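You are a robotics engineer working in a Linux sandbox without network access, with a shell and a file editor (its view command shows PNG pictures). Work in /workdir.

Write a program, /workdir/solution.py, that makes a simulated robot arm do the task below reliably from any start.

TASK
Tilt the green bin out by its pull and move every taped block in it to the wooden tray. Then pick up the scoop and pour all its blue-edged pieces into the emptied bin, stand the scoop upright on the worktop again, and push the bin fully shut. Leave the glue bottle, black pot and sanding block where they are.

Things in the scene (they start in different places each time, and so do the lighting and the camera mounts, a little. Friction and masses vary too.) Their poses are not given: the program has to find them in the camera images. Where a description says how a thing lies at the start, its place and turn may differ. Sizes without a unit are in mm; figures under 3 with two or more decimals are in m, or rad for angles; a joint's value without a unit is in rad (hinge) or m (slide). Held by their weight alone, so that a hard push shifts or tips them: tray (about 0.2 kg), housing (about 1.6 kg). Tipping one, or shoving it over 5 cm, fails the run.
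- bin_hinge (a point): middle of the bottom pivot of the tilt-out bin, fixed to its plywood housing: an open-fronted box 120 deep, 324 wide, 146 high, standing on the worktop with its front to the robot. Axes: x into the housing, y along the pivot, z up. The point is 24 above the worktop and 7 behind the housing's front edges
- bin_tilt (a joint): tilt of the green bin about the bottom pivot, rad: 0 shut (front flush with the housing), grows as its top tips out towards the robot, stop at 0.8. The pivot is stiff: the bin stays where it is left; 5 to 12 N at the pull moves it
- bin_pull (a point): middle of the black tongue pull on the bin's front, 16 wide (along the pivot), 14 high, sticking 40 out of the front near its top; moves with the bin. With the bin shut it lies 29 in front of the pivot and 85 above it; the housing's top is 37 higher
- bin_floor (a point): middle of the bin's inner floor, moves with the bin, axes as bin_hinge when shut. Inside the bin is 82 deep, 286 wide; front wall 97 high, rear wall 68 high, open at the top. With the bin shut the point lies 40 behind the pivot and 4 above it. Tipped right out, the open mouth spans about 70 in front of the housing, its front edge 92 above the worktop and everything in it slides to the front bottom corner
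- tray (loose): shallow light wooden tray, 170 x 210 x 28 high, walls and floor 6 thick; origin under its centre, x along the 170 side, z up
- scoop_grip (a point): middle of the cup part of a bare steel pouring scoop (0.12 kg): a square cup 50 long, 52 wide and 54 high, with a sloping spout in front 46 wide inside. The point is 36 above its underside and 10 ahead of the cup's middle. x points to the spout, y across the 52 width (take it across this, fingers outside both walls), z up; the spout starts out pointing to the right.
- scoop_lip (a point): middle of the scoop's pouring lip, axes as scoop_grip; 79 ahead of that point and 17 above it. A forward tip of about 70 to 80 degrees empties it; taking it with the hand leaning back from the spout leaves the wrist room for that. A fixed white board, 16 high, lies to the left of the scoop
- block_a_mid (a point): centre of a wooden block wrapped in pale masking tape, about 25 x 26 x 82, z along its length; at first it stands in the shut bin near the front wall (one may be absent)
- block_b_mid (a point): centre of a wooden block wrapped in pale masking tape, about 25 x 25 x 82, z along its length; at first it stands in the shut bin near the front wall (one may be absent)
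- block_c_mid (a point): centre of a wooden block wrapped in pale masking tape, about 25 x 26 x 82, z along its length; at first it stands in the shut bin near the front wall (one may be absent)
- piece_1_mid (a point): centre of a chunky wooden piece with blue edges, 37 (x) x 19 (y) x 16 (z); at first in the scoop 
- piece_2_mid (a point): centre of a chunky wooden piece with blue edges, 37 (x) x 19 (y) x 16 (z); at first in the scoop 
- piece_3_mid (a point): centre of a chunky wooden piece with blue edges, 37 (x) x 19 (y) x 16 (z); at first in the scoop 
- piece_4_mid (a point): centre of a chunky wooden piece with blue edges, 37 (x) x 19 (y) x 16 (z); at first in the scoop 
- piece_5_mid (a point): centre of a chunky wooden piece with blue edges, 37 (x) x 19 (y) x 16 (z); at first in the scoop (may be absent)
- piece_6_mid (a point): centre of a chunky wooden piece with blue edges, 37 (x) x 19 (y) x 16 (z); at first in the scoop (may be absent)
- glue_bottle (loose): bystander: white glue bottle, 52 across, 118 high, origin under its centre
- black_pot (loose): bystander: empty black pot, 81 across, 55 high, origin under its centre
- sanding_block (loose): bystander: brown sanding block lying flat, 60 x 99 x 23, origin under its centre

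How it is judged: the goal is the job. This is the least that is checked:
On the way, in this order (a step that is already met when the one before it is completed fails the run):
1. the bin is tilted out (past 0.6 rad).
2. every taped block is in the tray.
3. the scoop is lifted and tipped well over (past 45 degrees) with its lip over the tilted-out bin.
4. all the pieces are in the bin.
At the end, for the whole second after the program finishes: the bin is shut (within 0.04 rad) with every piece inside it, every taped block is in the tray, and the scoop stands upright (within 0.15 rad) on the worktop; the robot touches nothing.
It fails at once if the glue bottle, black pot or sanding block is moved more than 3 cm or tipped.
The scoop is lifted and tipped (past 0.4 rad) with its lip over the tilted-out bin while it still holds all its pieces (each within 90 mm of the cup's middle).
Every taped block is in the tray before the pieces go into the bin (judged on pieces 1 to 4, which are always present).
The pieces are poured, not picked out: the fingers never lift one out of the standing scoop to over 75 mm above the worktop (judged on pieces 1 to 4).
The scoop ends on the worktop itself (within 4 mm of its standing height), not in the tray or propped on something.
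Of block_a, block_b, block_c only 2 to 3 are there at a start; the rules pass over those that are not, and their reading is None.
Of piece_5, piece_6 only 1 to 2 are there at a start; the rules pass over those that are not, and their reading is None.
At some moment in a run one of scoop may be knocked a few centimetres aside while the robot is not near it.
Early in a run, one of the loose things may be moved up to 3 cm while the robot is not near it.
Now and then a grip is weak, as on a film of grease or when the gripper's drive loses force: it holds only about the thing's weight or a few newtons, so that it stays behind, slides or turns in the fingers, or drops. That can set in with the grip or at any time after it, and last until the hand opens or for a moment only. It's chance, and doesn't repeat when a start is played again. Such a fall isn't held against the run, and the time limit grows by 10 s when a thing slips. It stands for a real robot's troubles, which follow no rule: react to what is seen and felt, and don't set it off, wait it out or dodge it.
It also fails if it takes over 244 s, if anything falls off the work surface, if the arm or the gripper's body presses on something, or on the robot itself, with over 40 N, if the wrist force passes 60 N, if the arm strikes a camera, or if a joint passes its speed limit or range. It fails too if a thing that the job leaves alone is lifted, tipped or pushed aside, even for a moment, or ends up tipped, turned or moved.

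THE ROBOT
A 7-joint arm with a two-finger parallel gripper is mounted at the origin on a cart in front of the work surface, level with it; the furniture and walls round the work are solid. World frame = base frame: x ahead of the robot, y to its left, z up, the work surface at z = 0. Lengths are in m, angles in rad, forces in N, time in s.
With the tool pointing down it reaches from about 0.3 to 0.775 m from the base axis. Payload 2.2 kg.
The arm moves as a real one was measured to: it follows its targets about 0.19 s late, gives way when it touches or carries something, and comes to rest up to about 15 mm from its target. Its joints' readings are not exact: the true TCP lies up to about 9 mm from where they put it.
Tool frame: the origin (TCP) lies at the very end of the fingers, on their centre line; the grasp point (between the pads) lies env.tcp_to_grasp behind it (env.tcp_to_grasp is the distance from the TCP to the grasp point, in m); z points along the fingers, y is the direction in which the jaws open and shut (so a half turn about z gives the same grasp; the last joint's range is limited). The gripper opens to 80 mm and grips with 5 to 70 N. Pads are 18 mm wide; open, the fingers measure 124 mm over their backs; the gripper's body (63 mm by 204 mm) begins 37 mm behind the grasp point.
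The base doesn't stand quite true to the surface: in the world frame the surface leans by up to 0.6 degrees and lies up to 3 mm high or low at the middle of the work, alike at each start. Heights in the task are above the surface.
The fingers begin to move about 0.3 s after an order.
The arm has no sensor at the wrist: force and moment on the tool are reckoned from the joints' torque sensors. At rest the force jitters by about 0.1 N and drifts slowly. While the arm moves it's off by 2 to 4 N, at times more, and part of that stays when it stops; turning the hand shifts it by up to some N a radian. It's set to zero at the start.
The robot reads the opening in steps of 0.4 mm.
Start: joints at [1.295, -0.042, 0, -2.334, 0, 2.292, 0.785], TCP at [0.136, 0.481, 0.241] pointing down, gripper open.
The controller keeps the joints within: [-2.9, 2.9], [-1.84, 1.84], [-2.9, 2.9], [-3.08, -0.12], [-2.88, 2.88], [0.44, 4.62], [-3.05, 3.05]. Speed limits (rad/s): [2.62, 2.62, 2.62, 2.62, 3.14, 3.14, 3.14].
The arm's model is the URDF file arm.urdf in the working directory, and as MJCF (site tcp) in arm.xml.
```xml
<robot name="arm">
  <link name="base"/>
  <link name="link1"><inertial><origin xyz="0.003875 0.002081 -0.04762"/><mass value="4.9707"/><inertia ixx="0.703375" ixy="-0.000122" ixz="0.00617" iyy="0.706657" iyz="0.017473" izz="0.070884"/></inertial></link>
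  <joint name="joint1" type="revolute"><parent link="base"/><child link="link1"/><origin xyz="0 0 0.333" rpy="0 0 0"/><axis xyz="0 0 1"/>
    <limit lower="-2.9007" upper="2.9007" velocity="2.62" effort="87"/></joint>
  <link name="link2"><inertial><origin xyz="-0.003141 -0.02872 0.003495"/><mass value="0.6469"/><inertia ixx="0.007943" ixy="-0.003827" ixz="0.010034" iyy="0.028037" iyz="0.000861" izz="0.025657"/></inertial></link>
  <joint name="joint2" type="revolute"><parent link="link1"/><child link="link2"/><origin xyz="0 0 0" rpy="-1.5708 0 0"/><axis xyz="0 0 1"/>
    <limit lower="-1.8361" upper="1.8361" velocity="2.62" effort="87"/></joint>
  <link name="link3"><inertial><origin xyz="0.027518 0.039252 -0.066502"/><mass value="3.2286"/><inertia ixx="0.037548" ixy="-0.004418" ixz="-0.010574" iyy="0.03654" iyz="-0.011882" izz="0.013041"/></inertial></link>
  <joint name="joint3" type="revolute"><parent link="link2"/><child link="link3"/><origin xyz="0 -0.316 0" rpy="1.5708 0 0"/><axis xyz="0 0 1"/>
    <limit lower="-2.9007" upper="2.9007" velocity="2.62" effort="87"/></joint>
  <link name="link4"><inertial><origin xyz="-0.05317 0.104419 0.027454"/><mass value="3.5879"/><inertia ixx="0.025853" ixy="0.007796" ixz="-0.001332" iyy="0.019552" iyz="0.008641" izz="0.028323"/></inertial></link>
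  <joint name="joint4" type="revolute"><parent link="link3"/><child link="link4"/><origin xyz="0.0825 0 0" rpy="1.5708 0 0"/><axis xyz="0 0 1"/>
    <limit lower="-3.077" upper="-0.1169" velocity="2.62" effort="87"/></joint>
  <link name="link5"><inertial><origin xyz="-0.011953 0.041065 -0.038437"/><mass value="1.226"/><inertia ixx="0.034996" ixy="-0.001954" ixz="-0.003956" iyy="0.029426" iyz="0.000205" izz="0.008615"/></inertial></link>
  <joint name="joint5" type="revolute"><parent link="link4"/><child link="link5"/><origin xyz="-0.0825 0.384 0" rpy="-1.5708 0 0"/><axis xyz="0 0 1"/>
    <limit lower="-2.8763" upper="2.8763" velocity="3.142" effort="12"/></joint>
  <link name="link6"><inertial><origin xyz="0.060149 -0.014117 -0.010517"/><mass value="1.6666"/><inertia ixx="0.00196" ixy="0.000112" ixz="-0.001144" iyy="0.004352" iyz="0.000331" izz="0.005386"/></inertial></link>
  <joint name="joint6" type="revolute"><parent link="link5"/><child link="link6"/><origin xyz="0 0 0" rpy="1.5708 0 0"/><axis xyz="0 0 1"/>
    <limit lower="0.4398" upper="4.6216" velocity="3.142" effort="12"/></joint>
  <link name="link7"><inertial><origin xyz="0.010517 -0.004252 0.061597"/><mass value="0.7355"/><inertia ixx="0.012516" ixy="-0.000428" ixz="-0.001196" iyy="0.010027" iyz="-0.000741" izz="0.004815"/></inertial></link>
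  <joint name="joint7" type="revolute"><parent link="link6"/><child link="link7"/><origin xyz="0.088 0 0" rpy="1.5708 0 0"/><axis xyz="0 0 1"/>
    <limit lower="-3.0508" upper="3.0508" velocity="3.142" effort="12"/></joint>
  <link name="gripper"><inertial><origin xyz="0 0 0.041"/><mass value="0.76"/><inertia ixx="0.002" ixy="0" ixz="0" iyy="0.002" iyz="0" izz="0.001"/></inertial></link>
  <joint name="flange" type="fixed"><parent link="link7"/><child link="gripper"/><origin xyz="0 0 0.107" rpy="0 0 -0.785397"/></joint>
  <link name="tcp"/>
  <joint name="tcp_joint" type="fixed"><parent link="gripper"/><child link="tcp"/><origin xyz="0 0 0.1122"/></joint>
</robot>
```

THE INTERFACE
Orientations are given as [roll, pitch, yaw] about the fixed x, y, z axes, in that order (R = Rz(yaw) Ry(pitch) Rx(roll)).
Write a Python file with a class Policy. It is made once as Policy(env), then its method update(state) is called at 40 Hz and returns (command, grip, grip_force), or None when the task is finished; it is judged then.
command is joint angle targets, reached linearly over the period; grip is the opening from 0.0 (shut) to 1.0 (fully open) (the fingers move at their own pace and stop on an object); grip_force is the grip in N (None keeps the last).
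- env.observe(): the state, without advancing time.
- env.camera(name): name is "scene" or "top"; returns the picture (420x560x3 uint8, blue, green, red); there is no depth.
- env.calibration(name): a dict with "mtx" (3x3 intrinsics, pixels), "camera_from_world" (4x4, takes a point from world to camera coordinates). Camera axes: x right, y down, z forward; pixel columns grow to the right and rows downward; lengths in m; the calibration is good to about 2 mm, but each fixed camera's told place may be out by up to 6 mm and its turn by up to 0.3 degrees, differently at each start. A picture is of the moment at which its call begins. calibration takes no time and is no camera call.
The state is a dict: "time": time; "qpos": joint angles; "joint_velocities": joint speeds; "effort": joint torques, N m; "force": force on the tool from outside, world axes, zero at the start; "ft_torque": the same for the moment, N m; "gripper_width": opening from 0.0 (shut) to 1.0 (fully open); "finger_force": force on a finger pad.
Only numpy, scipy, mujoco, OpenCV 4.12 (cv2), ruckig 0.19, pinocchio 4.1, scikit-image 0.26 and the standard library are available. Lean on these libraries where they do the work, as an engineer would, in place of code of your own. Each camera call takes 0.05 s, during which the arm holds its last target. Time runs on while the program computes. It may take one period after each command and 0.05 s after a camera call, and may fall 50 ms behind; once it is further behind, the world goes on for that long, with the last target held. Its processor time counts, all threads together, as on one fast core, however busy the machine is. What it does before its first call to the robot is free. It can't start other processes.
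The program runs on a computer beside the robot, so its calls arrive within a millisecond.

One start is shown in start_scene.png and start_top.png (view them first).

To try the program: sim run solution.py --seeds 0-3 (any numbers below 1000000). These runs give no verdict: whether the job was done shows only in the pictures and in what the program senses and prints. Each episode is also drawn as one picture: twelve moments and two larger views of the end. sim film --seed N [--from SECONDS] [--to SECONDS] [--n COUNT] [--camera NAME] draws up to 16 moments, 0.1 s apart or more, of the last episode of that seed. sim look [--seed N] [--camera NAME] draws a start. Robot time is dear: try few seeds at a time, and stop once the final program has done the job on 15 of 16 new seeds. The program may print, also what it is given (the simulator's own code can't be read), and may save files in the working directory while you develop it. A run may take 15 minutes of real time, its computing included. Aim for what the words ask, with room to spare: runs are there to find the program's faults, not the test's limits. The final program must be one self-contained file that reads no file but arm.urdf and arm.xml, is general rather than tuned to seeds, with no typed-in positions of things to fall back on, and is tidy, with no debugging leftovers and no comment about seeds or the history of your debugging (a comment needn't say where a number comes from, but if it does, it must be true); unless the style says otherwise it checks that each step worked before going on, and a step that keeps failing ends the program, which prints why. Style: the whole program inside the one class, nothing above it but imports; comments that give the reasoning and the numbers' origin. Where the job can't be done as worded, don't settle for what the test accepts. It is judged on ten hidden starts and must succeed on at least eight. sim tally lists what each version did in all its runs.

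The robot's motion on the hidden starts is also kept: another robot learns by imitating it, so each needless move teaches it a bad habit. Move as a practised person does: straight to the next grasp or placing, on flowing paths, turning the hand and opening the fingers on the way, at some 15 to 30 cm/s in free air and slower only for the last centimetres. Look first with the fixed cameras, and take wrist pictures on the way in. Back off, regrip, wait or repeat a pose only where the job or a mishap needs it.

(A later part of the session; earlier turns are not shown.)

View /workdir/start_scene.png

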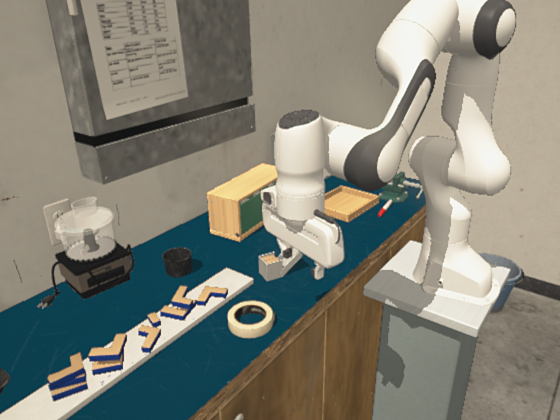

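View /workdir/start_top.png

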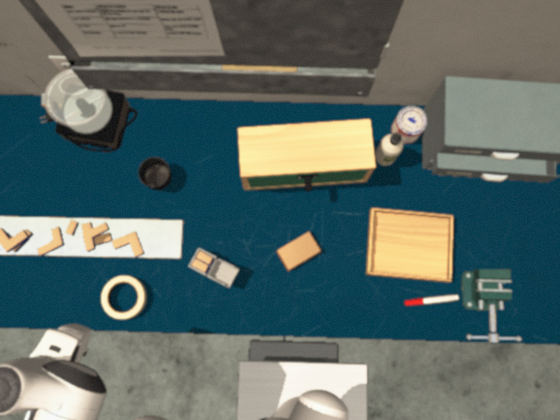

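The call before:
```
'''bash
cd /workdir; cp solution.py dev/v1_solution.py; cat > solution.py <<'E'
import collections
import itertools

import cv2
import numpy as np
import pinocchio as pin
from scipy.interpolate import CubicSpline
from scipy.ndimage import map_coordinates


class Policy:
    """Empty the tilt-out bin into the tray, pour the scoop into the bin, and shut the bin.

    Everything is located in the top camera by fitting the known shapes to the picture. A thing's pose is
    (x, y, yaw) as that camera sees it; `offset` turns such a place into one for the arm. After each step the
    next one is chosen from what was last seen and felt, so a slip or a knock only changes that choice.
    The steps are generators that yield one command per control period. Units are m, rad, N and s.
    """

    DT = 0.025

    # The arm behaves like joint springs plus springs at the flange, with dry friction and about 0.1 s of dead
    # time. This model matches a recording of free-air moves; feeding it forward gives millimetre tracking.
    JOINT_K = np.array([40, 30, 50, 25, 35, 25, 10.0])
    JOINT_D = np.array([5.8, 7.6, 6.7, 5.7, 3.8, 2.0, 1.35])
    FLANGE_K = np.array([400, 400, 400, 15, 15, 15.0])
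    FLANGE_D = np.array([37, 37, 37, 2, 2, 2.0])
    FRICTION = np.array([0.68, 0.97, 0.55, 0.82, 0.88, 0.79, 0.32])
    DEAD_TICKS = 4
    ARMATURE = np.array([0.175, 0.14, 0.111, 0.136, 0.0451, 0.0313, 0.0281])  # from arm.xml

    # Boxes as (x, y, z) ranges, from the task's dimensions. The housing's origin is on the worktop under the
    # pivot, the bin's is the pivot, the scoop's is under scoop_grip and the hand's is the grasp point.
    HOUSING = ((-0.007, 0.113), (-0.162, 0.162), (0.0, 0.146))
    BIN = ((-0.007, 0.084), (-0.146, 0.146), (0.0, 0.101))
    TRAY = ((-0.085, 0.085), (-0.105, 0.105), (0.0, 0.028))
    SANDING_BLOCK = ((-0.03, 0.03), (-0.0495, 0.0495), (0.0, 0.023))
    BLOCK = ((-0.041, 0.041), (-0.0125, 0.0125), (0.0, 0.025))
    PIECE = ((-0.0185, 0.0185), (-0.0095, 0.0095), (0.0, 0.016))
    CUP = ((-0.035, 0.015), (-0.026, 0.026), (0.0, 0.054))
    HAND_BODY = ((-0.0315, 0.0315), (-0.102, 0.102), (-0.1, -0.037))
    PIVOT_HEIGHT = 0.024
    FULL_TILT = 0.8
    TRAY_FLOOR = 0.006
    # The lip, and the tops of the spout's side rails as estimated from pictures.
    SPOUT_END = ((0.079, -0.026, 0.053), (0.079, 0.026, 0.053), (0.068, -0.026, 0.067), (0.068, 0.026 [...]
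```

        greenness = self._sample(self.green / (self.red + 1), self._in_bin(ends)).mean(0)
        pale = (greenness < 1.15) & (profile > 50)
        self.blocks = []
        for a, b in np.flatnonzero(np.diff(np.r_[0, pale, 0])).reshape(-1, 2):
            if b - a > 14:
                count = max(1, round((b - a) / 28))  # blocks that touch show as one run
                self.blocks += list(ys[a] + 0.001 * (b - a - 1) * (np.arange(count) + 0.5) / count)

    def _blocks_in_tray(self):
        """Places along the tray's y of the blocks in it. They are wood on wood, but have darker outlines."""
        lines = cv2.morphologyEx(self.green, cv2.MORPH_BLACKHAT, np.ones((13, 13))) / (self.green + 20)
        dark = self._ramp(lines, 0.03, 0.08)
        dark *= self._silhouette(self._place(self.tray, self._corners(((-0.075, 0.075), (-0.095, 0.095), [0.02]))), 1)
        (x0, x1), (y0, y1), _ = self.BLOCK
        patches = [(0, 0.4, (x0, x1), (y0 - 0.002, y0 + 0.002)), (0, 0.4, (x0, x1), (y1 - 0.002, y1 + 0.002)),
                   (0, 0.1, (x0 - 0.002, x0 + 0.002), (y0, y1)), (0, 0.1, (x1 - 0.002, x1 + 0.002), (y0, y1))]
        found = []
        while len(found) < self.block_count:
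            score, pose = self._search([dark], patches, (*self.tray[:2], 0.028), 0.13, np.arange(0, np.pi, 0.1), 0.0025)
            if score < 0.55:
                break
            found.append(self._local(self.tray, [*pose[:2], 0])[1])
            dark *= 1 - self._silhouette(self._place(pose, self._corners(self.BLOCK) + [0, 0, self.TRAY_FLOOR]), 3)
        return found

    def _pieces_in_bin(self):
        mouth = self._silhouette(self._in_bin(self._corners(((0, 0.03), (-0.135, 0.135), (0.02, 0.09)))), 1)
        return (self.navy * mouth).sum() > 15

    def _find_stray(self):
        """Look for a block or piece on a part of the worktop that was bare at the start."""
        self._find_sanding_block()
        known = (self.hidden | self._housing_silhouette()
                 | self._silhouette(self._place(self.tray, self._corners(self.TRAY)))
                 | self._silhouette(self._place(self.scoop, self._scoop_shape(self.scoop_tip))))
        if self.sanding_block is not None:
            known |= self._silhouette(self._place(self.sanding_block, self._corners(self.SANDING_BLOCK)))
        things = ((self.warmth > -0.05) & (self.red > 60) & (self.red > 0.9 * self.green)) | self.navy
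        free = cv2.morphologyEx(things * (1 - known), cv2.MORPH_OPEN, np.ones((3, 3)))
        count, labels, stats, _ = cv2.connectedComponentsWithStats(free)
        block_missing = len(self.blocks) + len(self.laid) < self.block_count
        best = (0.0, None)
        for label in range(1, count):
            blob = labels == label
            # A pixel is about 2.5 mm across: half a piece covers 50, and all six pieces under 1000.
            if not 50 < stats[label, cv2.CC_STAT_AREA] < 1000 or self.bare_at_start[blob].mean() < 0.5:
                continue
            is_block = block_missing and self.navy[blob].mean() < 0.03
            if not is_block and np.maximum(self.wood, self.navy)[blob].mean() < 0.6:
                continue
            shape = self.BLOCK if is_block else self.PIECE
            # Of several touching pieces, take the one with the most room for the fingers.
            patches = [(0, 1, *shape[:2])] + [(1, -0.3, (-0.012, 0.012), y) for y in ((-0.036, -0.016), (0.016, 0.036))]
            plane = self.camera @ np.array([[1, 0, 0], [0, 1, 0], [0, 0, shape[2][1] * 0.7], [0, 0, 1]])
            x, y, w = np.linalg.solve(plane, [*np.argwhere(blob).mean(0)[::-1], 1])
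            score, pose = self._search([blob.astype(np.float32), things.astype(np.float32)], patches,
                                       (x / w, y / w, shape[2][1] * 0.7), 0.09, np.arange(0, np.pi, 0.1), 0.002)
            if score > best[0]:
                best = (score, (shape, pose))
        self.stray = best[1]

    def _map_worktop(self):
        """Distance maps to whatever is not bare worktop, leaving out the scoop in one and the tray in the other."""
        bare = np.where(self.hidden, self.bare_at_start, self.bare)
        self.room, self.room_round_tray = (
            0.004 * cv2.distanceTransform(cv2.medianBlur(self._rectify(
                bare | self._silhouette(own, 7), (0, -0.7, 0.015), (0, 0.004, 0), (0.004, 0, 0), (350, 220)), 3),
                cv2.DIST_L2, 3)
            for own in (self._place(self.scoop, self._scoop_shape(self.scoop_tip)),
                        self._place(self.tray, self._corners(self.TRAY))))

    def _room(self, room, points):
        return map_coordinates(room, [points[..., 0] / 0.004, (points[..., 1] + 0.7) / 0.004], order=0)

    # --------------------------------------------------------------- image tools

    @staticmethod
    def _ramp(values, low, high):
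        return np.clip((values - low) / (high - low), 0, 1)

    def _project(self, points):
        pixels = points @ self.camera[:, :3].T + self.camera[:, 3]
        return pixels[..., :2] / pixels[..., 2:]

    def _sample(self, image, points):
        pixels = self._project(points)
        return map_coordinates(image, [pixels[..., 1], pixels[..., 0]], order=1)

    def _rectify(self, image, origin, across, down, size):
        """The image resampled on a level grid of world points."""
        homography = self.camera @ np.array([[*across, 0], [*down, 0], [*origin, 1]]).T
        return cv2.warpPerspective(image, homography, size, flags=cv2.INTER_LINEAR | cv2.WARP_INVERSE_MAP)

    def _silhouette(self, points, border=4):
        mask = np.zeros(self.red.shape, np.uint8)
        hull = cv2.convexHull(np.round(self._project(points)).astype(np.int32))
        cv2.fillConvexPoly(mask, hull, 1)
        return cv2.polylines(mask, [hull], True, 1, border)

    def _housing_silhouette(self):
        front = self._in_bin(self._corners((self.BIN[0][:1], self.BIN[1], self.BIN[2])))
        return self._silhouette(self._place(self.housing, self._corners(self.HOUSING))) | self._silhouette(front)

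    @staticmethod
    def _patches(box):
        """A template that scores 1 on a filled rectangle with nothing round it: (image, weight, x, y) patches."""
        x, y = box[:2]
        near, far = 0.006, 0.018
        return [(0, 1, x, y), (0, -0.25, (x[0] - far, x[0] - near), y), (0, -0.25, (x[1] + near, x[1] + far), y),
                (0, -0.25, x, (y[0] - far, y[0] - near)), (0, -0.25, x, (y[1] + near, y[1] + far))]

    def _search(self, images, patches, centre, reach, yaws, step):
        """(score, pose) at which the weighted sum of the patches' means is highest."""
        n = 2 * int(reach / step) + 1
        best = (-np.inf, None)
        for yaw in yaws:
            ex, ey, _ = self._turn(yaw).T * step
            origin = np.array(centre) - (ex + ey) * (n // 2)
            views = [self._rectify(image, origin, ex, ey, (n, n)) for image in images]
            score = 0
            for k, weight, x, y in patches:
                size = (round((x[1] - x[0]) / step) | 1, round((y[1] - y[0]) / step) | 1)
                mean = cv2.blur(views[k], size, borderType=cv2.BORDER_CONSTANT)
                score = score + weight * np.roll(mean, (-round(sum(y) / 2 / step), -round(sum(x) / 2 / step)), (0, 1))
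            j, i = np.unravel_index(np.argmax(score), score.shape)
            if score[j, i] > best[0]:
                best = (score[j, i], np.array([*(origin + i * ex + j * ey)[:2], yaw]))
        return best

    def _fit_outline(self, shape, pose, reaches=(5, 3, 2), visible=None, image=None):
        """Move a convex shape until its outline lies on the picture's edges; returns (pose, share that does).

        The red channel is the default, as the worktop has almost none. Each round searches fewer pixels to
        either side. With `visible`, only that part of the outline is used, and the yaw is kept.
        """
        image = self.red if image is None else image
        pose = np.array(pose, float)
        for reach in reaches:
            corners, centre = shape @ self._turn(pose[2]).T, np.array([*pose[:2], 0])
            pixels = self._project(corners + centre)
            hull = cv2.convexHull(pixels.astype(np.float32), returnPoints=False)[:, 0]
            points, normals = [], []
            for a, b in zip(hull, np.roll(hull, -1)):
                side = pixels[b] - pixels[a]
                length = np.hypot(*side)
                if length > 6:
                    s = np.linspace(2 / length, 1 - 2 / length, int(length / 1.5))[:, None]
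                    points.append(corners[a] + s * (corners[b] - corners[a]))
                    normals.append(np.tile([side[1] / length, -side[0] / length], (len(s), 1)))
            points, normals = np.vstack(points), np.vstack(normals)
            if visible:
                keep = visible(points @ self._turn(pose[2]))
                points, normals = points[keep], normals[keep]
            pixels = self._project(points + centre)

            out = np.arange(-reach - 1, reach + 1.1, 0.5)
            scan = pixels[:, None] + out[:, None] * normals[:, None]
            profile = map_coordinates(image, [scan[..., 1], scan[..., 0]], order=1)
            fall = profile[:, :-4] - profile[:, 4:]
            peak = np.clip(fall - 0.6 * fall.max(1, keepdims=True), 0, None)
            miss = peak @ out[2:-2] / (peak.sum(1) + 1e-9)
            found = fall.max(1) > 20

            # Robust least squares in x, y, yaw and a common swelling, since blur makes bright things look bigger.
            moves = (np.array([1, 0, 0]), np.array([0, 1, 0]), np.cross([0, 0, 1], points))
            slopes = [((self._project(points + centre + 1e-4 * move) - pixels) * normals).sum(1) / 1e-4
                      for move in moves]
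            jacobian = np.stack(slopes + [np.ones(len(points))], 1)
            change = np.zeros(4)
            for tolerance in (3, 1.5, 0.8, 0.6, 0.6):
                weighted = jacobian.T * (found / (1 + ((miss - jacobian @ change) / tolerance) ** 2))
                prior = np.diag([1e3, 1e3, 1e6 if visible else 1, 3])
                change = np.linalg.solve(weighted @ jacobian + prior, weighted @ miss)
            pose += change[:3]
        return pose, np.mean(found & (np.abs(miss - jacobian @ change) < 1))

    # ------------------------------------------------------------------ geometry

    @staticmethod
    def _corners(ranges):
        return np.array(list(itertools.product(*ranges)), float)

    @staticmethod
    def _box_distance(points, box):
        """Signed distance from the nearest of the points to the box."""
        low, high = np.array(box).T
        out = np.maximum(low - points, points - high)
        return np.min(np.linalg.norm(np.maximum(out, 0), axis=1) + np.minimum(out.max(1), 0))

    @staticmethod
    def _turn(yaw, tilt=0.0):
        """A rotation whose z axis tips towards -x by `tilt`, as the bin's does, before the yaw."""
        return pin.rpy.rpyToMatrix(0.0, -float(tilt), float(yaw))

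    def _hand(self, yaw, lean):
        return self._turn(yaw, lean) @ np.diag([1.0, -1.0, -1.0])

    def _place(self, pose, points):
        return np.asarray(points) @ self._turn(pose[2]).T + [*pose[:2], 0]

    def _local(self, pose, points):
        return (np.asarray(points) - [*pose[:2], 0]) @ self._turn(pose[2])

    def _in_bin(self, points, tilt=None):
        tilted = np.asarray(points) @ self._turn(0, self.tilt if tilt is None else tilt).T
        return self._place(self.housing, tilted + [0, 0, self.PIVOT_HEIGHT])

    def _tipped(self, points, tip):
        """Points of a scoop that has tipped forward about the front edge of its base."""
        edge = np.array([self.CUP[0][1], 0, 0])
        return (points - edge) @ self._turn(0, -tip).T + edge

    def _scoop_shape(self, tip):
        return self._tipped(np.vstack([self._corners(self.CUP), self.SPOUT_END]), tip)

    def _body_clearance(self, pos, rot, tilt):
        """Distance of the hand's body from the housing and from the bin at this tilt."""
        points = self._local(self.housing, self.body_points @ rot.T + pos)
        in_bin = (points - [0, 0, self.PIVOT_HEIGHT]) @ self._turn(0, tilt)
        return min(self._box_distance(points, self.HOUSING), self._box_distance(in_bin, self.BIN))

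    # ---------------------------------------------------------------- kinematics

    def _fk(self, q):
        """Position and orientation of the grasp point."""
        pin.framesForwardKinematics(self.model, self.data, np.asarray(q))
        frame = self.data.oMf[self.tcp]
        return frame.translation - self.env.tcp_to_grasp * frame.rotation[:, 2], frame.rotation.copy()

    def _here(self):
        return self._fk(self.state["qpos"])

    def _jacobian(self, q, frame):
        return pin.computeFrameJacobian(self.model, self.data, q, frame, pin.LOCAL_WORLD_ALIGNED)

    def _ik(self, pos, rot, seed):
        """Damped least squares. Most of the work is near the wrist's singularity (joint 6 at pi), so a cost on
        joints 3 and 5 shares sideways leans between elbow and wrist and keeps the wrist from flipping over."""
        q = np.array(seed)
        task = np.array([0.001] * 3 + [0.025] * 3) ** -2.0
        posture = np.array([0, 0, 3.0, 0, 2.0, 0, 0])
        for _ in range(40):
            at, facing = self._fk(q)
            jacobian = self._jacobian(q, self.tcp)
            jacobian[:3] += pin.skew(self.env.tcp_to_grasp * facing[:, 2]) @ jacobian[3:]
            error = np.r_[pos - at, pin.log3(rot @ facing.T)]
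            step = np.linalg.solve(jacobian.T * task @ jacobian + np.diag(posture + 3),
                                   jacobian.T @ (task * error) - posture * q)
            q = np.clip(q + step / max(1, np.abs(step).max() / 0.3),
                        self.model.lowerPositionLimit + 0.08, self.model.upperPositionLimit - 0.08)
            if np.abs(step).max() < 1e-4:
                break
        if np.linalg.norm(error[:3]) > 0.005:
            raise self.Failure(f"the point {np.round(pos, 3)} is out of reach")
        return q

    # -------------------------------------------------------------------- motion

    @staticmethod
    def _ease(t):
        """Minimum-jerk progress; its top speed is 1.875 times the mean."""
        return t ** 3 * (10 - 15 * t + 6 * t * t)

    def _stroke(self, knots, duration, until):
        """Start a move through joint-space knots, and return at the share `until` of its time.

        Strokes add up, so starting the next before this one ends rounds the corner between them.
        """
        path = CubicSpline(np.linspace(0, 1, len(knots) + 1), [self.q_goal] + knots)
        # No joint averages over 0.8 rad/s, which peaks well within the speed limits.
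        duration = max(duration, np.abs(path(np.linspace(0.2, 0.8, 7), 1)).max() / 0.8)
        stroke = {"path": path, "end": knots[-1], "duration": duration, "t": 0.0}
        self.strokes.append(stroke)
        self.q_goal = knots[-1]
        while stroke["t"] < until:
            yield self._tick()

    def _follow(self, path, duration, until=1.0):
        """Move along path(s), a hand pose for each s from 0 to 1."""
        knots = [self.q_goal]
        for s in (0.25, 0.5, 0.75, 1.0):
            knots.append(self._ik(*path(s), knots[-1]))
        self.goal = path(1.0)
        yield from self._stroke(knots[1:], duration, until)

    def _move(self, pos, rot, speed=0.16, turn=0.8, until=1.0):
        """A short straight move; speed and turn are mean rates."""
        pos0, rot0 = self.goal
        shift, spin = pos - pos0, pin.log3(rot @ rot0.T)
        duration = max(np.linalg.norm(shift) / speed, np.linalg.norm(spin) / turn, 0.6)
        yield from self._follow(lambda s: (pos0 + s * shift, pin.exp3(s * spin) @ rot0), duration, until)

    def _travel(self, pos, rot, speed=0.17, until=1.0):
        """A long move: the grasp point goes straight while the wrist's joints turn evenly."""
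        bearing = np.arctan2(pos[1], pos[0])
        twist = (bearing - np.arctan2(-rot[0, 1], rot[1, 1])) % (2 * np.pi) - np.pi
        lean = np.arcsin(rot[:2, 2] @ [np.cos(bearing), np.sin(bearing)])
        q = self._ik(pos, rot, [bearing, 0.2, 0, -2.4, 0, 2.6 + 1.5 * lean, np.pi / 4 + twist])
        knots = []
        for s in (0.25, 0.5, 0.75):
            knot = self.q_goal + s * (q - self.q_goal)
            for _ in range(3):
                miss = self.goal[0] + s * (pos - self.goal[0]) - self._fk(knot)[0]
                knot[:4] += np.linalg.pinv(self._jacobian(knot, self.tcp)[:3, :4]) @ miss
            knots.append(knot)
        duration = max(np.linalg.norm(pos - self.goal[0]) / speed, 0.8)
        self.goal = (pos, rot)
        yield from self._stroke(knots + [q], duration, until)

    def _back_off(self, distance):
        pos, rot = self.goal
        yield from self._move(pos - distance * rot[:, 2], rot, speed=0.12, until=0.42)

    def _rest(self, seconds):
        while self.strokes:
            yield self._tick()
        for _ in range(round(seconds / self.DT)):
            yield self._tick()

    def _brake(self):
        self.yielding = True
        for self.pace in np.linspace(0.9, 0, 10):
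            yield self._tick()
        self.strokes, self.pace = [], 1.0
        self.q_goal, self.goal = self.q, self._fk(self.q)

    def _tick(self):
        """Advance the plan by one period and return the command that makes the arm follow it."""
        self._check()
        q = self.q_goal.copy()
        for stroke in self.strokes:
            stroke["t"] = min(1.0, stroke["t"] + self.pace * self.DT / stroke["duration"])
            q += stroke["path"](self._ease(stroke["t"])) - stroke["end"]
        self.strokes = [stroke for stroke in self.strokes if stroke["t"] < 1]
        qd = (q - self.q) / self.DT
        qd /= max(1.0, np.max(np.abs(qd) / (0.65 * self.model.velocityLimit)))
        qdd = np.clip((qd - self.qd) / self.DT, -5, 5)
        self.q, self.qd = self.q + qd * self.DT, qd
        self.plan.append(self.q)

        jacobian = self._jacobian(self.q, self.flange)
        stiffness = np.diag(self.JOINT_K) + jacobian.T * self.FLANGE_K @ jacobian
        damping = np.diag(self.JOINT_D) + jacobian.T * self.FLANGE_D @ jacobian
        torque = (pin.crba(self.model, self.data, self.q) @ qdd + damping @ qd + self.FRICTION * np.tanh(qd / 0.015)
                  + self._jacobian(self.q, self.tcp)[:3].T @ self.push)
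        if not self.yielding:
            # The arm should now be where the plan was one dead time ago. Gains this low are safe with that lag.
            error = stiffness @ np.clip(self.plan[0] - self.state["qpos"], -0.02, 0.02)
            self.bias = np.clip(self.bias + 1.5 * self.DT * error, -2.5, 2.5)
            torque += 0.6 * error
        command = self.q + np.linalg.solve(stiffness, torque + self.bias)
        command = np.clip(command, self.model.lowerPositionLimit + 0.02, self.model.upperPositionLimit - 0.02)
        return command, self.opening / 0.08, self.squeeze

    def _check(self):
        """Watch for a slip or a collision during any motion."""
        if not self.guarding:
            return
        if self.held and self._width() < self.held_width - 0.008:
            raise self.Mishap(f"the {self.held} slipped out of the fingers")
        if self.needs_firm_grip and self.state["finger_force"] < 0.3 * self.squeeze:
            raise self.Mishap("the grip has gone weak")
        # In free air the arm stays within about 10 mm of the plan, and the force reading within 10 N of zero.
        lag = np.linalg.norm(self._fk(self.plan[0])[0] - self._here()[0])
        if np.linalg.norm(self.state["force"]) > 32 or (lag > 0.016 and not self.yielding):
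            raise self.Mishap("the hand has run into something")

    # ------------------------------------------------------------------- gripper

    def _width(self):
        return self.state["gripper_width"] * 0.08

    def _grip(self, thing, width):
        """Close on a thing of this width. The fingers start 0.3 s late, so this is begun before the hand arrives."""
        start, self.opening = self._width(), 0.0
        widths = collections.deque(maxlen=3)
        for _ in range(60):
            yield self._tick()
            widths.append(self._width())
            self.yielding = widths[-1] < start - 0.003
            if self.yielding and not self.strokes and len(widths) == 3 and np.ptp(widths) < 0.0005:
                break
        if abs(self._width() - width) > 0.006:
            raise self.Mishap(f"the fingers closed to {1000 * self._width():.0f} mm, not on the {thing}")
        self.held, self.held_width = thing, self._width()

    def _let_go(self, opening):
        """Open the fingers, and use the time they take to look at the scene."""
        self.opening, self.held, self.push = opening, None, np.zeros(3)
        yield from self._rest(0.1)
        self._survey()
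        yield from self._wait_for_fingers()

    def _wait_for_fingers(self):
        for _ in range(40):
            if self._width() > self.opening - 0.007:
                break
            yield self._tick()
        self.yielding = False
E
cat > dev/wrap.py <<'E'

import pickle as _pk, hashlib as _h, sys as _sys
_Base = Policy
class Policy(_Base):
    def __init__(s, env):
        s.L=[]; s.pics=[]; s.notes=[]
        class E:
            tcp_to_grasp=env.tcp_to_grasp
            calibration=staticmethod(env.calibration); observe=staticmethod(env.observe)
            @staticmethod
            def camera(n):
                im=env.camera(n); s.pics.append(dict(t=s.state['time'],cam=n,im=im,st=s.state,housing=s.housing,tilt=s.tilt,offset=s.offset,scoop=s.scoop,tray=s.tray,tip=s.scoop_tip,loaded=s.loaded,poured=s.poured,who=s.who())); return im
        super().__init__(E)
        np.set_printoptions(precision=3,suppress=True,linewidth=200)
    def who(s):
        f=_sys._getframe(); n=[]
        while f: n.append(f.f_code.co_name); f=f.f_back
        return [x for x in n if x.startswith('_') and x not in('_look','_job','_tick','_stroke','_follow','_survey')][:3]
    def _note(s,*a):
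        s.notes.append('%.2f '%s.state['time']+' '.join('%.3f'%x if isinstance(x,(float,np.floating)) else str(x) for x in a))
    def _next_step(s):
        r=super()._next_step(); s._note('STEP',r and r.__name__); return r
    def _survey(s,anywhere=False):
        r=super()._survey(anywhere); s._note('  survey H',s.housing,'tilt',s.tilt,'T',s.tray,'S',s.scoop,s.scoop_tip,bool(r),'loaded',bool(s.loaded),'B',np.array(s.blocks)); return r
    def _find_hand(s): super()._find_hand(); s._note('  hand',(s.offset*1000).round(1))
    def _learn_offset(s,x): super()._learn_offset(x); s._note('  offset',(s.offset*1000).round(1))
    def _find_stray(s): super()._find_stray(); s._note('  stray',s.stray)
    def _grip(s,t,w):
        yield from super()._grip(t,w); s._note('  grip',t,round(s._width()*1000,1),round(s.state['finger_force']),((s._here()[0]-s.goal[0])*1000).round(1))
    def _tick(s):
        r=super()._tick()
        s.L.append(dict(s.state,cmd=r[0],qd=s.q,p=s._fk(s.plan[0])[0],pm=s._here()[0],g=s.opening,sq=s.squeeze,y=s.yielding,who=s.who(),push=s.push,bias=s.bias)); return r
    def update(s,st):
        try: r=super().update(st)
        except Exception:
            import traceback; print(traceback.format_exc()); r=None
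        if r is None:
            ct=s.env.calibration('top'); n=_h.md5(np.asarray(ct['camera_from_world']).tobytes()).hexdigest()[:6]; print('ID',n)
            s.env.camera('top'); s.env.camera('scene')
            _pk.dump(dict(log=s.L,pics=s.pics,notes=s.notes,ctop=ct,cscene=s.env.calibration('scene')),open(f'/workdir/d/r_{n}.pkl','wb'))
        return r
E
mkdir -p d/old; cp d/r?.pkl d/old/
cat > dev/off.py <<'E'
# replay old pictures through the new perception
import sys,time; sys.path.insert(0,'dev'); sys.path.insert(0,'.')
from u import *
import solution
np.set_printoptions(precision=3,suppress=True,linewidth=220)
for sd in sys.argv[1:]:
    d=pickle.load(open(f'd/old/r{sd}.pkl','rb')); cur=[None]
    class E:
        tcp_to_grasp=.0088
        calibration=lambda n:d['c'+n]; camera=lambda n:cur[0]['im']; observe=lambda:cur[0]['st']
    class Pp(solution.Policy):
        def _fit_outline(s,*a,**k):
            r=super()._fit_outline(*a,**k); s.m.append(round(float(r[1]),2)); return r
    p=Pp(E); p.m=[]; print('==',sd)
    for i,k in enumerate(d['pics'][:-2]):
        cur[0]=k; p.state=k['st']; p.m=[]; w=(k['who']+['-'])[0]; t=time.process_time(); x=''
        if i==0: p._first_look(); f=1; x=p.sanding_block
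        elif w=='_take_pull' and not p.hand_seen: p._find_hand(); print('  hand',p.offset*1000,p.m,'final',d['pics'][-1]['offset']*1000); continue
        else:
            if w=='_pour': p.poured=True; p.loaded=False; continue
            if w=='_stand_scoop': p.scoop=k['scoop']
            f=p._survey()
            if w=='_stand_scoop' and p.poured: p._find_stray(); p.block_count=3; x=(p._pieces_in_bin(),p.stray,len(p._blocks_in_tray())); p.block_count=0
        print('%5.1f %-13s'%(k['t'],w),'tilt %.3f'%p.tilt,p.scoop,p.scoop_tip,int(f),int(p.loaded),p.tray,np.array(p.blocks),p.m,x,round((time.process_time()-t)*1000))
E
python3 dev/off.py 0 2 4 5 6 7 9
```

```text
== 0
  0.0 -             tilt 0.000 [ 0.466  0.263 -2.068] 0.0 1 1 [ 0.464 -0.267  0.088] [] [1.0, 1.0, 0.99, 0.85, 1.0] [ 0.4   -0.038  0.248] 170
  4.0 _open_bin     tilt 0.042 [ 0.466  0.263 -2.068] 0.0 0 1 [ 0.464 -0.267  0.088] [] [0.95, 1.0, 0.85, 0.6]  64
  6.1 _open_bin     tilt 0.800 [ 0.466  0.263 -2.068] 0.0 1 1 [ 0.464 -0.267  0.088] [-0.088 -0.002] [1.0, 1.0, 0.99, 0.84]  72
  6.8 _open_bin     tilt 0.800 [ 0.466  0.263 -2.068] 0.0 1 1 [ 0.464 -0.267  0.088] [-0.088 -0.002] [1.0, 1.0, 0.97, 0.85]  64
 12.6 _move_blocks  tilt 0.800 [ 0.466  0.263 -2.068] 0.0 1 1 [ 0.464 -0.267  0.088] [-0.002] [1.0, 0.59, 0.99, 0.84]  75
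 19.4 _move_blocks  tilt 0.800 [ 0.466  0.263 -2.068] 0.0 1 1 [ 0.464 -0.267  0.084] [] [1.0, 0.68, 0.97, 0.85]  86
 22.4 _take_scoop   tilt 0.800 [ 0.466  0.263 -2.068] 0.0 1 1 [ 0.464 -0.267  0.088] [] [1.0, 1.0, 0.94, 0.74]  69
 23.5 _take_scoop   tilt 0.800 [ 0.466  0.263 -2.068] 0.0 0 1 [ 0.464 -0.267  0.088] [] [1.0, 1.0, 0.66, 0.51]  58
 24.2 _take_scoop   tilt 0.800 [ 0.466  0.263 -2.068] 0.0 0 1 [ 0.464 -0.267  0.088] [] [1.0, 1.0, 0.62, 0.46]  58
 33.5 _stand_scoop  tilt 0.800 [ 0.483  0.253 -1.827] 0.0 0 0 [ 0.464 -0.267  0.088] [] [1.0, 1.0, 0.78, 0.57, 1.0] (np.True_, None, 2) 133
 37.8 _shut_bin     tilt 0.800 [ 0.486  0.264 -1.823] 0.0 1 0 [ 0.464 -0.267  0.088] [] [1.0, 1.0, 0.9, 0.73]  65
 40.1 _shut_bin     tilt 0.042 [ 0.486  0.264 -1.823] 0.0 0 0 [ 0.464 -0.267  0.088] [] [0.86, 1.0, 0.29, 0.26]  66
 40.8 _shut_bin     tilt 0.042 [ 0.486  0.264 -1.823] 0.0 0 0 [ 0.464 -0.267  0.088] [] [0.91, 1.0, 0.25, 0.18]  68
 42.4 -             tilt 0.001 [ 0.486  0.264 -1.823] 0.0 0 0 [ 0.464 -0.267  0.088] [] [1.0, 1.0, 0.15, 0.15]  64
== 2
  0.0 -             tilt 0.000 [ 0.456  0.218 -2.006] 0.0 1 1 [ 0.465 -0.265 -0.179] [] [1.0, 1.0, 0.97, 0.85, 1.0] [ 0.409 -0.043  2.447] 158
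  2.0 _take_scoop   tilt -0.002 [ 0.456  0.218 -2.006] 0.0 1 1 [ 0.465 -0.265 -0.179] [] [1.0, 1.0, 0.92, 0.76]  112
  3.9 _take_scoop   tilt 0.001 [ 0.456  0.218 -2.006] 0.0 0 1 [ 0.465 -0.265 -0.179] [] [1.0, 1.0, 0.6, 0.47]  84
  5.9 _stand_scoop  tilt -0.000 [ 0.366  0.238 -1.673] 0.0 0 1 [ 0.465 -0.265 -0.179] [] [1.0, 1.0, 0.72, 0.57]  93
  hand [-2.146 -0.476  0.   ] [0.88] final [-0.42  -2.622  0.   ]
  9.3 _open_bin     tilt 0.041 [ 0.366  0.238 -1.673] 0.0 0 1 [ 0.465 -0.265 -0.179] [] [0.92, 1.0, 0.68, 0.63]  84
 11.4 _open_bin     tilt 0.800 [ 0.366  0.238 -1.673] 0.0 0 1 [ 0.465 -0.265 -0.179] [-0.081  0.001  0.081] [1.0, 1.0, 0.41, 0.34]  85
 12.1 _open_bin     tilt 0.800 [ 0.366  0.238 -1.673] 0.0 0 1 [ 0.465 -0.265 -0.18 ] [-0.081  0.     0.081] [1.0, 1.0, 0.41, 0.36]  82
 18.1 _move_blocks  tilt 0.800 [ 0.373  0.237 -1.693] 0.0 1 1 [ 0.465 -0.265 -0.18 ] [0.    0.081] [1.0, 0.59, 0.97, 0.84]  89
 25.4 _move_blocks  tilt 0.800 [ 0.373  0.237 -1.693] 0.0 1 1 [ 0.465 -0.265 -0.18 ] [0.081] [1.0, 0.73, 0.97, 0.83]  89
 32.8 _move_blocks  tilt 0.800 [ 0.373  0.237 -1.693] 0.0 1 1 [ 0.465 -0.265 -0.18 ] [] [1.0, 0.77, 0.96, 0.81]  89
 35.5 _take_scoop   tilt 0.800 [ 0.373  0.237 -1.693] 0.0 1 1 [ 0.466 -0.261 -0.189] [] [1.0, 1.0, 0.92, 0.86]  89
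 37.4 _take_scoop   tilt 0.800 [ 0.373  0.237 -1.693] 0.0 0 1 [ 0.466 -0.261 -0.189] [] [1.0, 1.0, 0.65, 0.54]  92
 46.8 _stand_scoop  tilt 0.800 [ 0.363  0.247 -1.683] 0.0 0 0 [ 0.466 -0.261 -0.189] [] [1.0, 1.0, 0.23, 0.26, 1.0] (np.True_, None, 3) 189
 50.2 _take_pull    tilt 0.800 [ 0.363  0.247 -1.683] 0.0 0 0 [ 0.466 -0.261 -0.189] [] [1.0, 1.0, 0.48, 0.43]  90
 51.1 _shut_bin     tilt 0.800 [ 0.363  0.247 -1.683] 0.0 0 0 [ 0.466 -0.261 -0.189] [] [1.0, 1.0, 0.48, 0.43]  90
 53.7 _shut_bin     tilt 0.041 [ 0.363  0.247 -1.683] 0.0 0 0 [ 0.466 -0.261 -0.189] [] [0.87, 1.0, 0.3, 0.31]  94
 54.3 _shut_bin     tilt 0.041 [ 0.363  0.247 -1.683] 0.0 0 0 [ 0.466 -0.261 -0.189] [] [0.88, 1.0, 0.32, 0.32]  87
 55.7 -             tilt 0.011 [ 0.407  0.223 -1.706] 0.0 1 0 [ 0.465 -0.261 -0.189] [] [1.0, 0.8, 0.95, 0.83]  92
== 4
  0.0 -             tilt 0.000 [ 0.446  0.227 -1.686] 0.0 1 1 [ 0.447 -0.271 -0.135] [] [0.99, 1.0, 0.89, 0.84, 1.0] [0.409 0.001 2.779] 207
  hand [9.466 0.112 0.   ] [0.89] final [11.369 -3.137  0.   ]
  4.5 _open_bin     tilt 0.046 [ 0.446  0.227 -1.686] 0.0 0 1 [ 0.465 -0.279 -0.136] [] [0.99, 1.0, 0.75, 0.49]  83
  6.6 _open_bin     tilt 0.751 [ 0.446  0.227 -1.686] 0.0 1 1 [ 0.465 -0.279 -0.136] [-0.077  0.006  0.087] [1.0, 1.0, 0.88, 0.84]  94
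  7.2 _open_bin     tilt 0.770 [ 0.446  0.227 -1.686] 0.0 1 1 [ 0.465 -0.28  -0.136] [-0.077  0.006  0.087] [1.0, 1.0, 0.88, 0.84]  94
 13.0 _move_blocks  tilt 0.788 [ 0.446  0.227 -1.686] 0.0 1 1 [ 0.466 -0.28  -0.135] [0.006 0.087] [1.0, 0.72, 0.89, 0.84]  91
 19.8 _move_blocks  tilt 0.800 [ 0.446  0.227 -1.686] 0.0 1 1 [ 0.466 -0.28  -0.135] [0.087] [1.0, 0.75, 0.89, 0.84]  93
 26.8 _move_blocks  tilt 0.800 [ 0.446  0.227 -1.686] 0.0 1 1 [ 0.465 -0.277 -0.148] [] [1.0, 0.76, 0.89, 0.84]  92
 29.5 _take_scoop   tilt 0.800 [ 0.446  0.227 -1.686] 0.0 1 1 [ 0.466 -0.275 -0.156] [] [1.0, 1.0, 0.9, 0.82]  94
 31.4 _take_scoop   tilt 0.800 [ 0.446  0.227 -1.686] 0.0 0 1 [ 0.466 -0.275 -0.156] [] [1.0, 1.0, 0.12, 0.0]  84
 40.7 _stand_scoop  tilt 0.800 [ 0.447  0.228 -1.694] 0.0 0 0 [ 0.466 -0.275 -0.155] [] [1.0, 1.0, 0.47, 0.33, 1.0] (np.True_, None, 3) 192
 44.2 _take_pull    tilt 0.800 [ 0.451  0.23  -1.749] 0.0 1 0 [ 0.466 -0.274 -0.155] [] [1.0, 1.0, 0.9, 0.81]  87
 45.0 _shut_bin     tilt 0.800 [ 0.451  0.23  -1.749] 0.0 1 0 [ 0.466 -0.274 -0.156] [] [1.0, 1.0, 0.92, 0.79]  87
 47.4 _shut_bin     tilt 0.046 [ 0.451  0.23  -1.749] 0.0 0 0 [ 0.466 -0.275 -0.156] [] [0.85, 1.0, 0.81, 0.76]  110
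 48.0 _shut_bin     tilt 0.046 [ 0.451  0.23  -1.749] 0.0 0 0 [ 0.466 -0.274 -0.155] [] [0.86, 1.0, 0.78, 0.73]  114
 49.4 -             tilt -0.007 [ 0.451  0.23  -1.749] 0.0 1 0 [ 0.466 -0.274 -0.155] [] [1.0, 0.69, 0.92, 0.8]  123
== 5
  0.0 -             tilt 0.000 [ 0.425  0.213 -1.852] 0.0 1 1 [ 0.44  -0.24   0.019] [] [1.0, 1.0, 0.95, 0.82, 1.0] [0.392 0.03  0.283] 277
  hand [4.156 3.125 0.   ] [0.85] final [5.434 0.956 0.   ]
  4.6 _open_bin     tilt 0.050 [ 0.425  0.213 -1.852] 0.0 1 1 [ 0.44  -0.24   0.019] [] [0.97, 1.0, 0.95, 0.86]  91
  6.7 _open_bin     tilt 0.800 [ 0.425  0.213 -1.852] 0.0 1 1 [ 0.44  -0.24   0.019] [0.001 0.077] [1.0, 1.0, 0.87, 0.69]  81
  7.3 _open_bin     tilt 0.800 [ 0.425  0.213 -1.852] 0.0 1 1 [ 0.44  -0.24   0.019] [0.001 0.076] [1.0, 1.0, 0.87, 0.72]  96
 13.1 _move_blocks  tilt 0.800 [ 0.425  0.213 -1.852] 0.0 1 1 [ 0.44  -0.24   0.019] [0.076] [1.0, 0.6, 0.95, 0.82]  76
 20.0 _move_blocks  tilt 0.800 [ 0.461  0.204 -1.487] 0.0 1 1 [ 0.44  -0.24   0.015] [] [1.0, 0.74, 0.82, 0.82]  88
 22.5 _take_scoop   tilt 0.800 [ 0.469  0.201 -1.232] 0.0 0 1 [ 0.44  -0.24   0.019] [] [1.0, 1.0, 0.77, 0.82]  78
 24.4 _take_scoop   tilt 0.800 [ 0.605  0.101 -1.77 ] 0.0 1 1 [ 0.44  -0.24   0.019] [] [1.0, 1.0, 0.79, 0.67]  86
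 33.6 _stand_scoop  tilt 0.800 [ 0.605  0.102 -1.761] 0.0 1 0 [ 0.44  -0.24   0.019] [] [1.0, 1.0, 0.76, 0.71, 1.0] (np.True_, None, 2) 205
 37.1 _take_pull    tilt 0.800 [ 0.473  0.214 -1.727] 0.0 1 0 [ 0.44  -0.24   0.017] [] [1.0, 0.94, 0.82, 0.83]  88
 37.9 _shut_bin     tilt 0.800 [ 0.473  0.214 -1.727] 0.0 1 0 [ 0.44  -0.24   0.017] [] [1.0, 0.94, 0.82, 0.83]  81
 40.3 _shut_bin     tilt 0.050 [ 0.473  0.214 -1.727] 0.0 0 0 [ 0.44  -0.24   0.019] [] [0.85, 1.0, 0.76, 0.79]  79
 40.9 _shut_bin     tilt 0.050 [ 0.473  0.214 -1.727] 0.0 0 0 [ 0.44  -0.24   0.019] [] [0.86, 1.0, 0.76, 0.76]  79
 42.4 -             tilt -0.000 [ 0.473  0.214 -1.727] 0.0 1 0 [ 0.44  -0.24   0.019] [] [1.0, 0.45, 0.85, 0.83]  83
== 6
  0.0 -             tilt 0.000 [ 0.415  0.22  -1.373] 0.0 1 1 [ 0.477 -0.244 -0.065] [] [1.0, 1.0, 0.94, 0.83, 1.0] [ 0.445 -0.037  0.369] 320
  hand [3.748 2.902 0.   ] [0.89] final [2.805 1.648 0.   ]
  4.2 _open_bin     tilt 0.010 [ 0.415  0.22  -1.373] 0.0 0 1 [ 0.477 -0.244 -0.066] [] [0.98, 1.0, 0.6, 0.49]  130
  6.2 _open_bin     tilt 0.800 [ 0.415  0.22  -1.373] 0.0 0 1 [ 0.477 -0.244 -0.065] [-0.005  0.077] [1.0, 1.0, 0.78, 0.67]  129
  6.8 _open_bin     tilt 0.800 [ 0.415  0.22  -1.373] 0.0 0 1 [ 0.477 -0.244 -0.065] [-0.005  0.077] [1.0, 1.0, 0.78, 0.69]  128
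 12.9 _move_blocks  tilt 0.800 [ 0.417  0.244 -1.256] 0.0 1 1 [ 0.477 -0.244 -0.065] [0.077] [1.0, 0.6, 0.91, 0.82]  116
 20.1 _move_blocks  tilt 0.800 [ 0.417  0.244 -1.256] 0.0 1 1 [ 0.477 -0.243 -0.067] [] [1.0, 0.72, 0.91, 0.82]  103
 22.8 _take_scoop   tilt 0.800 [ 0.417  0.244 -1.256] 0.0 0 1 [ 0.477 -0.244 -0.066] [] [1.0, 1.0, 0.85, 0.82]  93
 24.6 _take_scoop   tilt 0.800 [ 0.417  0.244 -1.256] 0.0 0 1 [ 0.477 -0.244 -0.065] [] [1.0, 1.0, 0.17, 0.21]  70
 34.1 _stand_scoop  tilt 0.800 [ 0.349  0.273 -1.602] 0.0 0 0 [ 0.477 -0.244 -0.065] [] [1.0, 1.0, 0.42, 0.25, 1.0] (np.False_, None, 2) 167
 37.7 _take_pull    tilt 0.800 [ 0.349  0.273 -1.602] 0.0 0 0 [ 0.477 -0.244 -0.065] [] [1.0, 1.0, 0.73, 0.63]  94
 38.5 _shut_bin     tilt 0.800 [ 0.349  0.273 -1.602] 0.0 0 0 [ 0.477 -0.244 -0.066] [] [1.0, 1.0, 0.73, 0.65]  120
 40.9 _shut_bin     tilt 0.010 [ 0.349  0.273 -1.602] 0.0 1 0 [ 0.477 -0.244 -0.065] [] [0.87, 1.0, 0.94, 0.78]  130
 41.5 _shut_bin     tilt 0.010 [ 0.349  0.273 -1.602] 0.0 1 0 [ 0.477 -0.244 -0.065] [] [0.93, 1.0, 0.92, 0.78]  133
 43.0 -             tilt -0.002 [ 0.349  0.273 -1.602] 0.0 1 0 [ 0.477 -0.243 -0.067] [] [1.0, 0.79, 0.94, 0.78]  152
== 7
  0.0 -             tilt 0.000 [ 0.441  0.194 -2.046] 0.0 1 1 [ 0.488 -0.315  0.13 ] [] [1.0, 0.99, 0.96, 0.92, 1.0] [0.37  0.017 3.037] 295
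  2.0 _take_scoop   tilt 0.003 [ 0.441  0.194 -2.046] 0.0 1 1 [ 0.489 -0.315  0.13 ] [] [1.0, 0.99, 0.96, 0.93]  134
  3.9 _take_scoop   tilt 0.003 [ 0.441  0.194 -2.046] 0.0 0 1 [ 0.489 -0.315  0.13 ] [] [1.0, 1.0, 0.53, 0.35]  144
  5.9 _stand_scoop  tilt 0.006 [ 0.361  0.224 -1.637] 0.0 0 1 [ 0.489 -0.315  0.131] [] [1.0, 1.0, 0.65, 0.49]  109
  hand [2.22  1.696 0.   ] [0.89] final [ 1.598 -0.493  0.   ]
  9.3 _open_bin     tilt 0.045 [ 0.361  0.224 -1.637] 0.0 0 1 [ 0.489 -0.315  0.13 ] [] [0.96, 1.0, 0.75, 0.7]  83
 11.4 _open_bin     tilt 0.800 [ 0.361  0.224 -1.637] 0.0 0 1 [ 0.489 -0.315  0.13 ] [0.002 0.076] [1.0, 1.0, 0.5, 0.43]  84
 12.1 _open_bin     tilt 0.800 [ 0.342  0.231 -1.979] 0.0 0 1 [ 0.489 -0.315  0.13 ] [0.002 0.076] [1.0, 0.99, 0.58, 0.55]  70
 18.4 _move_blocks  tilt 0.800 [ 0.337  0.231 -2.158] 0.0 1 1 [ 0.489 -0.315  0.13 ] [0.076] [1.0, 0.56, 1.0, 0.7]  67
 26.1 _move_blocks  tilt 0.800 [ 0.337  0.231 -2.158] 0.0 1 1 [ 0.489 -0.315  0.13 ] [] [1.0, 0.63, 1.0, 0.7]  69
 29.1 _take_scoop   tilt 0.800 [ 0.337  0.231 -2.158] 0.0 0 1 [ 0.489 -0.315  0.13 ] [] [1.0, 0.99, 0.64, 0.65]  60
 31.0 _take_scoop   tilt 0.800 [ 0.337  0.231 -2.158] 0.0 0 1 [ 0.489 -0.315  0.13 ] [] [1.0, 1.0, 0.5, 0.43]  61
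 40.4 _stand_scoop  tilt 0.800 [ 0.338  0.227 -1.64 ] 0.0 0 0 [ 0.489 -0.315  0.13 ] [] [1.0, 0.99, 0.62, 0.45, 1.0] (np.True_, None, 2) 132
 43.9 _take_pull    tilt 0.800 [ 0.338  0.227 -1.64 ] 0.0 0 0 [ 0.489 -0.315  0.13 ] [] [1.0, 1.0, 0.48, 0.26]  59
 44.7 _shut_bin     tilt 0.800 [ 0.338  0.227 -1.64 ] 0.0 0 0 [ 0.489 -0.315  0.13 ] [] [1.0, 1.0, 0.49, 0.5]  55
 47.0 _shut_bin     tilt 0.045 [ 0.338  0.227 -1.64 ] 0.0 0 0 [ 0.489 -0.315  0.13 ] [] [0.85, 1.0, 0.79, 0.8]  63
 47.7 _shut_bin     tilt 0.045 [ 0.338  0.227 -1.64 ] 0.0 0 0 [ 0.489 -0.315  0.13 ] [] [0.88, 1.0, 0.78, 0.79]  59
 49.1 -             tilt 0.004 [ 0.339  0.215 -1.601] 0.0 1 0 [ 0.488 -0.314  0.13 ] [] [1.0, 0.82, 0.95, 1.0]  66
== 9
  0.0 -             tilt 0.000 [ 0.395  0.249 -1.928] 0.0 1 1 [ 0.513 -0.257  0.164] [] [1.0, 1.0, 0.99, 0.76, 1.0] [ 0.429 -0.013  0.125] 155
  hand [-5.035 -4.55   0.   ] [1.0] final [-2.407 -3.524  0.   ]
  4.7 _open_bin     tilt 0.045 [ 0.395  0.249 -1.928] 0.0 1 1 [ 0.513 -0.257  0.165] [] [0.88, 1.0, 0.99, 0.76]  68
  6.8 _open_bin     tilt 0.795 [ 0.395  0.249 -1.928] 0.0 1 1 [ 0.512 -0.257  0.168] [-0.076  0.001  0.083] [1.0, 0.91, 0.97, 0.8]  72
  7.4 _open_bin     tilt 0.800 [ 0.395  0.249 -1.928] 0.0 1 1 [ 0.512 -0.257  0.168] [-0.077  0.001  0.083] [1.0, 0.92, 0.97, 0.79]  65
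 13.0 _move_blocks  tilt 0.800 [ 0.395  0.249 -1.928] 0.0 1 1 [ 0.512 -0.257  0.168] [0.001 0.083] [1.0, 0.51, 0.97, 0.81]  69
 19.2 _move_blocks  tilt 0.800 [ 0.395  0.249 -1.928] 0.0 1 1 [ 0.512 -0.257  0.168] [0.083] [1.0, 0.55, 0.97, 0.78]  68
 25.8 _move_blocks  tilt 0.800 [ 0.395  0.249 -1.928] 0.0 1 1 [ 0.512 -0.257  0.168] [] [1.0, 0.65, 0.97, 0.81]  68
 28.5 _take_scoop   tilt 0.800 [ 0.395  0.249 -1.928] 0.0 0 1 [ 0.512 -0.255  0.16 ] [] [1.0, 0.95, 0.81, 0.58]  66
 30.4 _take_scoop   tilt 0.799 [ 0.395  0.249 -1.928] 0.0 0 1 [ 0.512 -0.255  0.16 ] [] [1.0, 0.95, 0.53, 0.4]  64
 40.3 _stand_scoop  tilt 0.800 [ 0.396  0.249 -1.529] 0.0 0 0 [ 0.512 -0.255  0.16 ] [] [1.0, 0.95, 0.27, 0.31, 1.0] (np.True_, None, 3) 130
 43.7 _take_pull    tilt 0.800 [ 0.363  0.213 -1.515] 0.0 1 0 [ 0.512 -0.255  0.161] [] [1.0, 0.93, 0.93, 0.9]  70
 44.5 _shut_bin     tilt 0.800 [ 0.363  0.213 -1.515] 0.0 1 0 [ 0.512 -0.255  0.16 ] [] [1.0, 0.93, 0.93, 0.9]  84
 46.9 _shut_bin     tilt 0.045 [ 0.363  0.213 -1.515] 0.0 1 0 [ 0.513 -0.255  0.157] [] [0.85, 1.0, 0.93, 0.9]  78
 47.5 _shut_bin     tilt 0.045 [ 0.363  0.213 -1.515] 0.0 1 0 [ 0.513 -0.255  0.157] [] [0.86, 1.0, 0.91, 0.9]  73
 49.0 -             tilt 0.006 [ 0.363  0.213 -1.515] 0.0 1 0 [ 0.513 -0.255  0.157] [] [1.0, 0.46, 0.93, 0.9]  67
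```

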